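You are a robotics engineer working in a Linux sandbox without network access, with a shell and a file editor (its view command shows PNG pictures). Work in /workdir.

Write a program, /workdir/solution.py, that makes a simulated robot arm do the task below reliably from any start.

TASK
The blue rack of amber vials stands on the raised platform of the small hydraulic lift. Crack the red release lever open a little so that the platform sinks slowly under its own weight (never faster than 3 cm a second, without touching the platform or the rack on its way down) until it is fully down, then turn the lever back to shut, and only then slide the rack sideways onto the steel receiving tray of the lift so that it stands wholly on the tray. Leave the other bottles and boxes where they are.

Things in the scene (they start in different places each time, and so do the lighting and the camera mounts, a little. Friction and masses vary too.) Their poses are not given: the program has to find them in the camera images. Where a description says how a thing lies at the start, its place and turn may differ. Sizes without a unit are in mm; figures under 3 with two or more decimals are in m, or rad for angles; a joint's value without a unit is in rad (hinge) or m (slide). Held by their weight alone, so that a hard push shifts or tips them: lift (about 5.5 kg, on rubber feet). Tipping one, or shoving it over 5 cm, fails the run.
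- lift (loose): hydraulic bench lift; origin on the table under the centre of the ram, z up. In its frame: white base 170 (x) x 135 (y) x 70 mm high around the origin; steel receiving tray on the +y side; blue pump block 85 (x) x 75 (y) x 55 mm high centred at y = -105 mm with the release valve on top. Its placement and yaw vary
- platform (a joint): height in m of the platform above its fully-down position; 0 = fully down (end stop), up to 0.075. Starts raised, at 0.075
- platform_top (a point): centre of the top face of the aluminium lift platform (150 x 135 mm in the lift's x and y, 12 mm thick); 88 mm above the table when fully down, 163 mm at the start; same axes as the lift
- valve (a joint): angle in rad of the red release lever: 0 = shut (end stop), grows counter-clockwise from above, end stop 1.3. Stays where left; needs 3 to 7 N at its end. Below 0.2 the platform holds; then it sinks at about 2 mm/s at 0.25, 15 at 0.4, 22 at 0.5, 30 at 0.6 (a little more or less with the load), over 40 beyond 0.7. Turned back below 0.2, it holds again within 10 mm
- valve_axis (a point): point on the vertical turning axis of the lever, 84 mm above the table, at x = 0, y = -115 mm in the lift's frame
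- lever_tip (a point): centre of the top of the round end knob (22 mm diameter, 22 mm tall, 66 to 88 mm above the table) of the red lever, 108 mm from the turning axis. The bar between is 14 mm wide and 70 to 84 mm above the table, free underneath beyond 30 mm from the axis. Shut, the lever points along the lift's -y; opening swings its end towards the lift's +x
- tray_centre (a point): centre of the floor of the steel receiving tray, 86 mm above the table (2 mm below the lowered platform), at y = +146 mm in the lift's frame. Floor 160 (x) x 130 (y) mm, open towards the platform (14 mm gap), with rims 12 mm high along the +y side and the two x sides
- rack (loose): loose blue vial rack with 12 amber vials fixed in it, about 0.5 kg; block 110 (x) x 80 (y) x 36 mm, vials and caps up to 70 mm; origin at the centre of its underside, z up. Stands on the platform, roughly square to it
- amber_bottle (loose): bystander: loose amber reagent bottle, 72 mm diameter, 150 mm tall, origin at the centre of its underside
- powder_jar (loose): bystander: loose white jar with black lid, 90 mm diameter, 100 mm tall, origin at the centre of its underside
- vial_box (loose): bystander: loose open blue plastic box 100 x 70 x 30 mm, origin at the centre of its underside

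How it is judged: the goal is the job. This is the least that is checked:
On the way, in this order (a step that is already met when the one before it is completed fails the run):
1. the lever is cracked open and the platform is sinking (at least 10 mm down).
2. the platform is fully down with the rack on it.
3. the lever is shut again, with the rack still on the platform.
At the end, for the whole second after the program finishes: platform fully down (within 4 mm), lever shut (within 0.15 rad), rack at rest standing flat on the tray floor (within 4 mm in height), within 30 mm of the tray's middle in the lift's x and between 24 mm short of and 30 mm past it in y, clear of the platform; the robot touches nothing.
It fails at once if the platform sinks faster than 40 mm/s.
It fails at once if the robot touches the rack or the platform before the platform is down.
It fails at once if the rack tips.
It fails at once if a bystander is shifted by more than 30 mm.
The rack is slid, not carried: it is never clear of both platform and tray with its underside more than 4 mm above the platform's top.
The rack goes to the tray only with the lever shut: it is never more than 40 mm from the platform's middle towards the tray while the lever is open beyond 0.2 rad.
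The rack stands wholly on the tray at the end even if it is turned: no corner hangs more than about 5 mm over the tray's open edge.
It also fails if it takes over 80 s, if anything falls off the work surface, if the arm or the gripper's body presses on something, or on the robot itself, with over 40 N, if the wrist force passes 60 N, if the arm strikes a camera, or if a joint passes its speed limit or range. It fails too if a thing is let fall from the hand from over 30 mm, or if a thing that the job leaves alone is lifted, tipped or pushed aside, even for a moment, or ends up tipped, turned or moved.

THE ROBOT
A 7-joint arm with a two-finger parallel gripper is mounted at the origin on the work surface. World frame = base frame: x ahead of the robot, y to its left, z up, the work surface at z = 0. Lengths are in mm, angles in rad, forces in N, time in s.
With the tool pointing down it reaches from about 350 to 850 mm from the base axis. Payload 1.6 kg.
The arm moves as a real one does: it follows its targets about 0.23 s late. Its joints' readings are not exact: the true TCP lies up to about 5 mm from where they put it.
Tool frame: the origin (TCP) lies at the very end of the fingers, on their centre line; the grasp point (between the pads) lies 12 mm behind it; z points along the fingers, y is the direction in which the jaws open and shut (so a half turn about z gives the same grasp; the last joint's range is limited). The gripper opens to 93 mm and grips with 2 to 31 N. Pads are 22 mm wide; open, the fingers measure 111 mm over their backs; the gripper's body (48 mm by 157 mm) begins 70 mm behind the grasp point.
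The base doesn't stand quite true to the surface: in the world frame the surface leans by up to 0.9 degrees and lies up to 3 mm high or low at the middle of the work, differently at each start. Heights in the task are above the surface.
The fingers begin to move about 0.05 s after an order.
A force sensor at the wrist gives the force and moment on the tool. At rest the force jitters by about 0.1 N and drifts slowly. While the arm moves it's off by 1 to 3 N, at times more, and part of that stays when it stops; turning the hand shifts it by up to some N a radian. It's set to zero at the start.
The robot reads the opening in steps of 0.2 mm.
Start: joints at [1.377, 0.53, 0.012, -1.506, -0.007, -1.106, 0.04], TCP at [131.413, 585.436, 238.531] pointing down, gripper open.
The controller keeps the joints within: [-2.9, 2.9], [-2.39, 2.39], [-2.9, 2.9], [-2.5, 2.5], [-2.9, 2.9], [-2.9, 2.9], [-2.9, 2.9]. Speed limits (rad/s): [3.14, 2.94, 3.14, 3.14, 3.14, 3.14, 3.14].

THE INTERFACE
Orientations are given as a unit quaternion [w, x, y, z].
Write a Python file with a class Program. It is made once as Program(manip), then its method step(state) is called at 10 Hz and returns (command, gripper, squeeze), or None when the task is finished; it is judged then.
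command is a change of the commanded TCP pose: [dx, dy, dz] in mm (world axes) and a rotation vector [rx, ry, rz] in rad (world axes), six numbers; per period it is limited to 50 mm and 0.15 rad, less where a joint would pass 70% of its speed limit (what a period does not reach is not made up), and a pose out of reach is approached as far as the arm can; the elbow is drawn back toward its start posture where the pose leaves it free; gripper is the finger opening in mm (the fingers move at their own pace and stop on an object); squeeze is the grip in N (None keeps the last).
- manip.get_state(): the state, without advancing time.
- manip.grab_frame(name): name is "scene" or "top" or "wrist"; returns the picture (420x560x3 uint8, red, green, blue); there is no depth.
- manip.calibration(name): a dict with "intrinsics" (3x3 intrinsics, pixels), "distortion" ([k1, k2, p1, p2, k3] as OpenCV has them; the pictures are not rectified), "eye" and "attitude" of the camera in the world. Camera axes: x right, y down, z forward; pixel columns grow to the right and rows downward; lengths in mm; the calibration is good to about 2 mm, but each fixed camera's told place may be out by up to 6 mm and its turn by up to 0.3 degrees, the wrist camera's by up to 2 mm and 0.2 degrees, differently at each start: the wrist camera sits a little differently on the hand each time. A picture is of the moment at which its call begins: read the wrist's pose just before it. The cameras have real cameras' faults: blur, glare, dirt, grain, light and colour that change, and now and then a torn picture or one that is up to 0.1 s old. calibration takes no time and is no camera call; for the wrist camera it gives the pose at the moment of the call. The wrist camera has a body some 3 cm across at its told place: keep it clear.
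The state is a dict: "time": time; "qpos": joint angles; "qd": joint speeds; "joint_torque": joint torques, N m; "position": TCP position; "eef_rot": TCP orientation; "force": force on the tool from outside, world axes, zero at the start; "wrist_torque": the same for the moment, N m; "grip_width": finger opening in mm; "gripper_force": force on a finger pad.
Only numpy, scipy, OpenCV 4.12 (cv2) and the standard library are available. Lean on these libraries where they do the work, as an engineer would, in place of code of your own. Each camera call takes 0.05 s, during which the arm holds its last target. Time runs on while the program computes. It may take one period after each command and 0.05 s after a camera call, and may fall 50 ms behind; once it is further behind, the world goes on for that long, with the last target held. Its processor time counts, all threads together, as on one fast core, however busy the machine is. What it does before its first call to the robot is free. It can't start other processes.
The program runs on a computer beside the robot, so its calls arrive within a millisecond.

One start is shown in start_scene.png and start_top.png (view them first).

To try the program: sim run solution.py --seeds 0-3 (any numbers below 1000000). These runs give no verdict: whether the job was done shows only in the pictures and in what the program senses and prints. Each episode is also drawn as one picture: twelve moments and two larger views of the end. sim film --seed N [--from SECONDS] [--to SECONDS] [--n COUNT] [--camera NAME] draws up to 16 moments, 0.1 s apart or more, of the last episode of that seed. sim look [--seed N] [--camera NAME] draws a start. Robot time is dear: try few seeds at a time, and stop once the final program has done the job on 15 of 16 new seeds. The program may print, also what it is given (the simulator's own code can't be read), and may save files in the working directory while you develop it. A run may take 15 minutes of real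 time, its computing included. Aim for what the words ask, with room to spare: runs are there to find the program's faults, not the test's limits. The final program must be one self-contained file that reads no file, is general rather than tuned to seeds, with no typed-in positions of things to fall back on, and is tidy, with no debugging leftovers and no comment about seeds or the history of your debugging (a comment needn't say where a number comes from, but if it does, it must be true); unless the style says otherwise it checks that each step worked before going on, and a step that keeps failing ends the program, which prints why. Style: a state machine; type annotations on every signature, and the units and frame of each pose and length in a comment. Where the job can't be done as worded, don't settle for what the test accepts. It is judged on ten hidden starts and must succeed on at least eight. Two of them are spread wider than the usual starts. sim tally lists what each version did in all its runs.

```bash
cd /workdir; ls -la; sim --help; sim run --help; sim look --help; sim film --help; nproc; python3 -c "import cv2,scipy,sys;print(cv2.__version__,scipy.__version__,sys.version)"
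```

View /workdir/start_scene.png

View /workdir/start_top.png

```text
total 644
drwxr-xr-x  3 agent agent   4096 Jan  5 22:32 .
drwxr-xr-x 23 root  root    4096 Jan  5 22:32 ..
drwxr-xr-x  2 agent agent   4096 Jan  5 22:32 pics
-rw-r--r--  1 agent agent 354705 Jan  1  1970 start_scene.png
-rw-r--r--  1 agent agent 290433 Jan  1  1970 start_top.png
usage: sim [-h] {run,look,film,tally} ...

positional arguments:
  {run,look,film,tally}

options:
  -h, --help            show this help message and exit
usage: sim run [-h] [--seeds SEEDS] [--film] program

positional arguments:
  program

options:
  -h, --help     show this help message and exit
  --seeds SEEDS
  --film
usage: sim look [-h] [--seed SEED] [--camera CAMERA]

options:
  -h, --help       show this help message and exit
  --seed SEED
  --camera CAMERA
usage: sim film [-h] [--seed SEED] [--from START] [--to STOP] [--n N]
                [--camera CAMERA]

options:
  -h, --help       show this help message and exit
  --seed SEED
  --from START
  --to STOP
  --n N
  --camera CAMERA
4
4.12.0 1.16.1 3.13.15 (main, Aug  5 2026, 12:25:43) [GCC 15.3.0]
```

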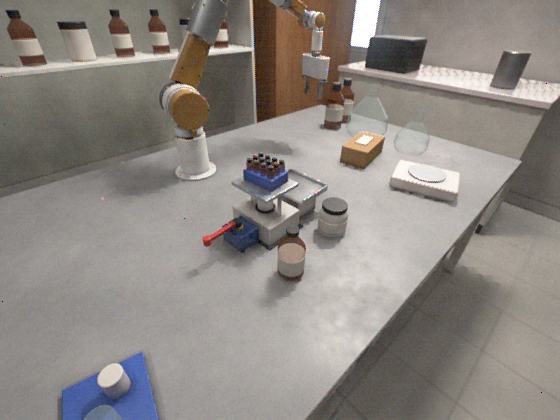

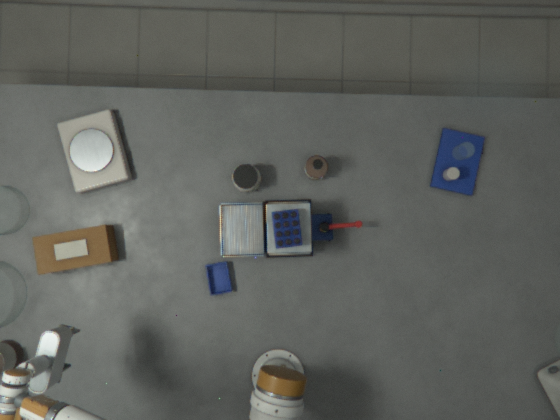

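```bash
cd /workdir; for s in 0 1 2 3 4 5 6 7; do sim look --seed $s --camera top; done; sim look --seed 0 --camera wrist;  sim look --seed 0; ls pics; sim tally
```

```text
picture: /workdir/pics/look_1.png
picture: /workdir/pics/look_2.png
picture: /workdir/pics/look_3.png
picture: /workdir/pics/look_4.png
picture: /workdir/pics/look_5.png
picture: /workdir/pics/look_6.png
picture: /workdir/pics/look_7.png
picture: /workdir/pics/look_8.png
picture: /workdir/pics/look_9.png
picture: /workdir/pics/look_10.png
look_1.png
look_10.png
look_2.png
look_3.png
look_4.png
look_5.png
look_6.png
look_7.png
look_8.png
look_9.png
no runs yet
```

```bash
cd /workdir; python3 -c "
import cv2,numpy as np
im=[cv2.imread(f'pics/look_{i}.png') for i in range(1,11)]
print([i.shape for i in im])
cv2.imwrite('m.png',np.vstack([np.hstack(im[i*3:i*3+3]) for i in range(3)]))"
```

View /workdir/m.png

```text
[(420, 560, 3), (420, 560, 3), (420, 560, 3), (420, 560, 3), (420, 560, 3), (420, 560, 3), (420, 560, 3), (420, 560, 3), (420, 560, 3), (420, 560, 3)]
```

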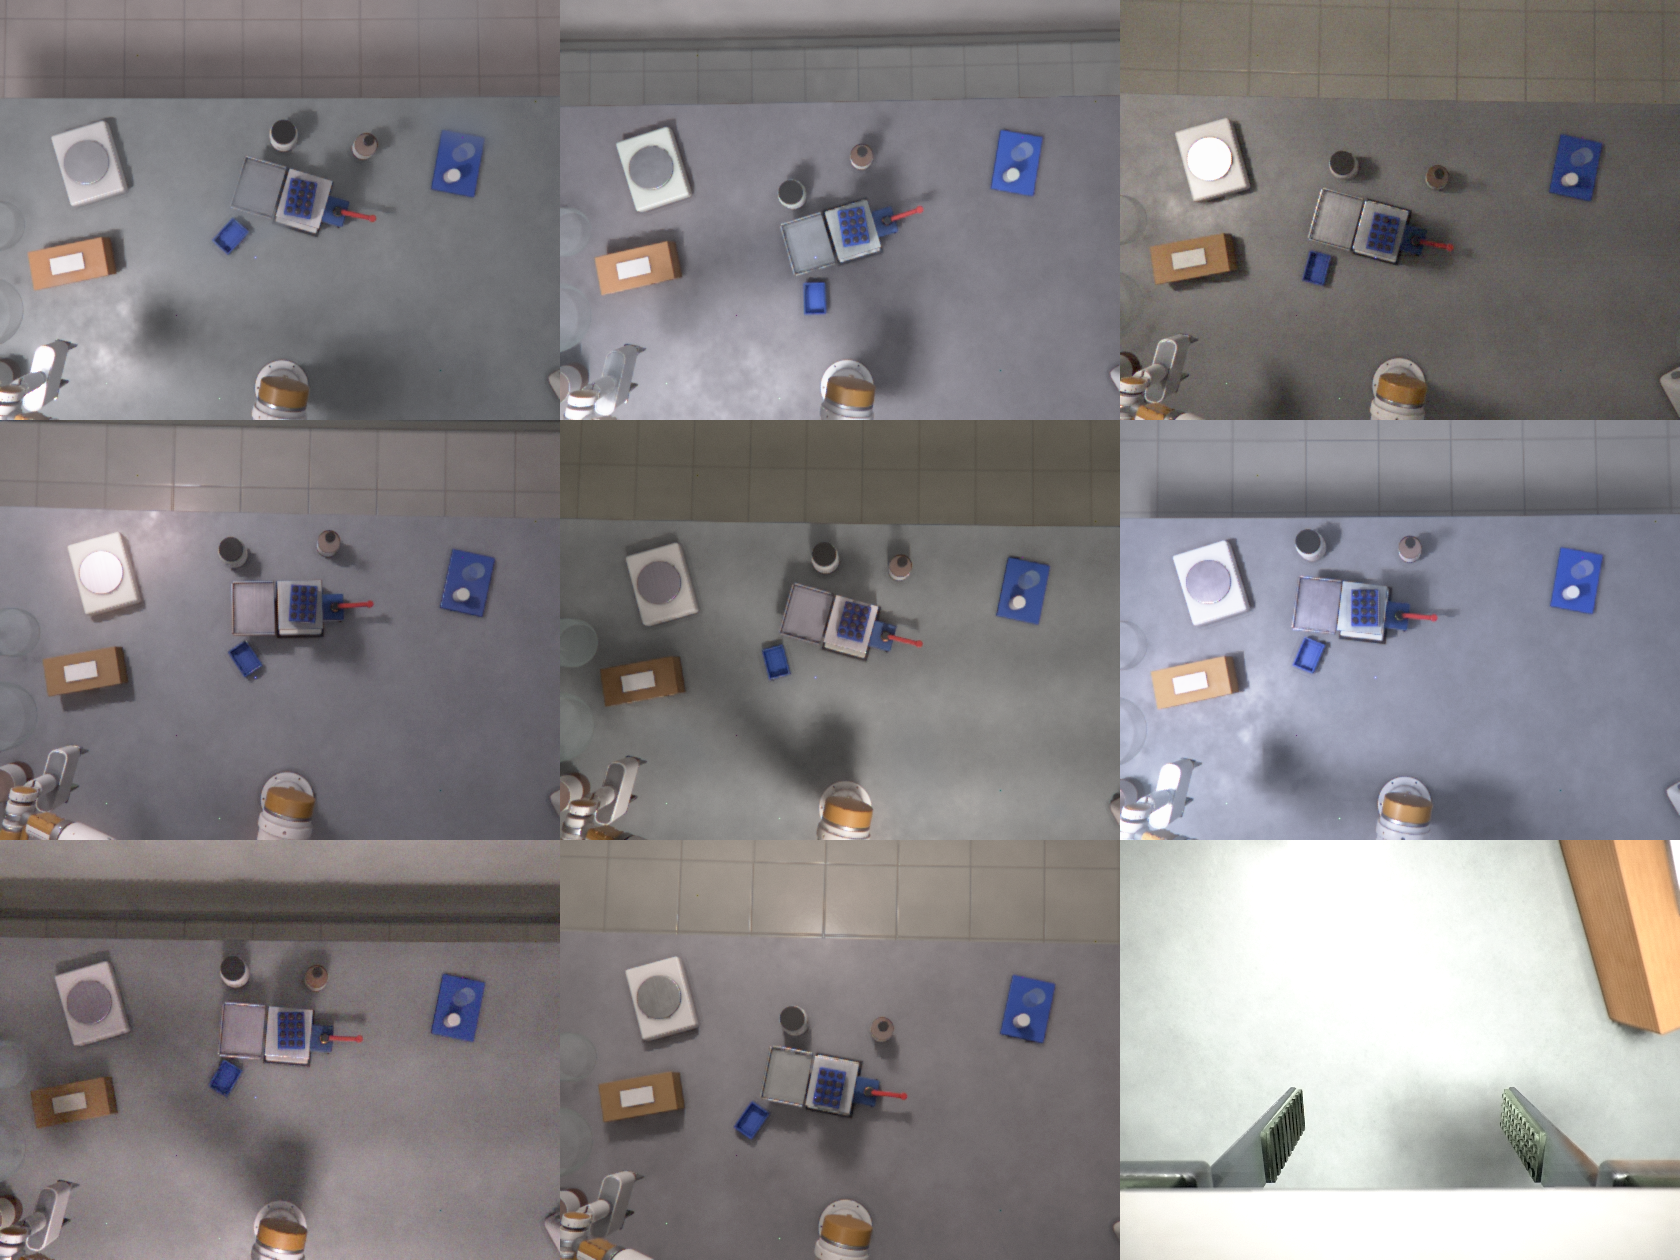

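```bash
cd /workdir; mkdir -p data; cat > probe0.py <<'E'
import numpy as np, pickle, time
np.set_printoptions(precision=4,suppress=True)
class Program:
    def __init__(s,m): s.m=m
    def step(s,st):
        print(st)
        d={}
        for n in ('scene','top','wrist'):
            c=s.m.calibration(n); print(n,c); d[n]=(c,s.m.grab_frame(n))
        d['st']=st
        pickle.dump(d,open('/workdir/data/p0.pkl','wb'))
        return None
E
sim run probe0.py --seeds 0; ls data
```

```text
seed 0: ran (1.45 s)
  peaks (forces smoothed over 0.04 s; joint_speed as a share of its limit): {'wrist_N': 0.02, 'joint_speed': 0.0}
  printed:
    {'time': 0.0, 'qpos': array([ 1.3772,  0.5299,  0.0119, -1.5062, -0.0066, -1.1061,  0.0404]), 'qd': array([-0.0011, -0.0003, -0.0009,  0.0007,  0.0005,  0.001 ,  0.0002]), 'joint_torque': array([ -0.0132, -31.8209,  -1.3456,   8.5346,  -0.4268,  -0.0244,
             0.0035]), 'position': array([131.2911, 585.1865, 238.3181]), 'eef_rot': array([ 0.0001,  0.7807,  0.6249, -0.0003]), 'force': array([0., 0., 0.]), 'wrist_torque': array([-0.0033, -0.0021, -0.005 ]), 'gripper_force': 0.0, 'grip_width': 93.288}
    scene {'intrinsics': array([[286.9611,   0.    , 279.5   ],
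           [  0.    , 286.9611, 209.5   ],
           [  0.    ,   0.    ,   1.    ]]), 'distortion': array([-0.0058,  0.0002,  0.    ,  0.    ,  0.    ]), 'eye': array([1039.8781, -505.4245,  627.8546]), 'attitude': array([-0.4155,  0.8248,  0.3444, -0.1687])}
    top {'intrinsics': array([[528.9375,   0.    , 290.6125],
           [  0.    , 528.9375, 209.0625],
           [  0.    ,   0.    ,   1.    ]]), 'distortion': array([0.0327, 0.    , 0.    , 0.    , 0.    ]), 'eye': array([ 456.2929,  -40.9492, 1739.7749]), 'attitude': array([ 0.0266, -0.704 ,  0.7094, -0.0216])}
    wrist {'intrinsics': array([[343.455 ,   0.    , 280.235 ],
           [  0.    , 343.0087, 208.4238],
           [  0.    ,   0.    ,   1.    ]]), 'distortion': array([-0.0522,  0.0589,  0.0006,  0.0011, -0.0197]), 'eye': array([145.1303, 649.9246, 390.2388]), 'attitude': array([ 0.1242,  0.9861, -0.1097, -0.0139])}
1 run
p0.pkl
```

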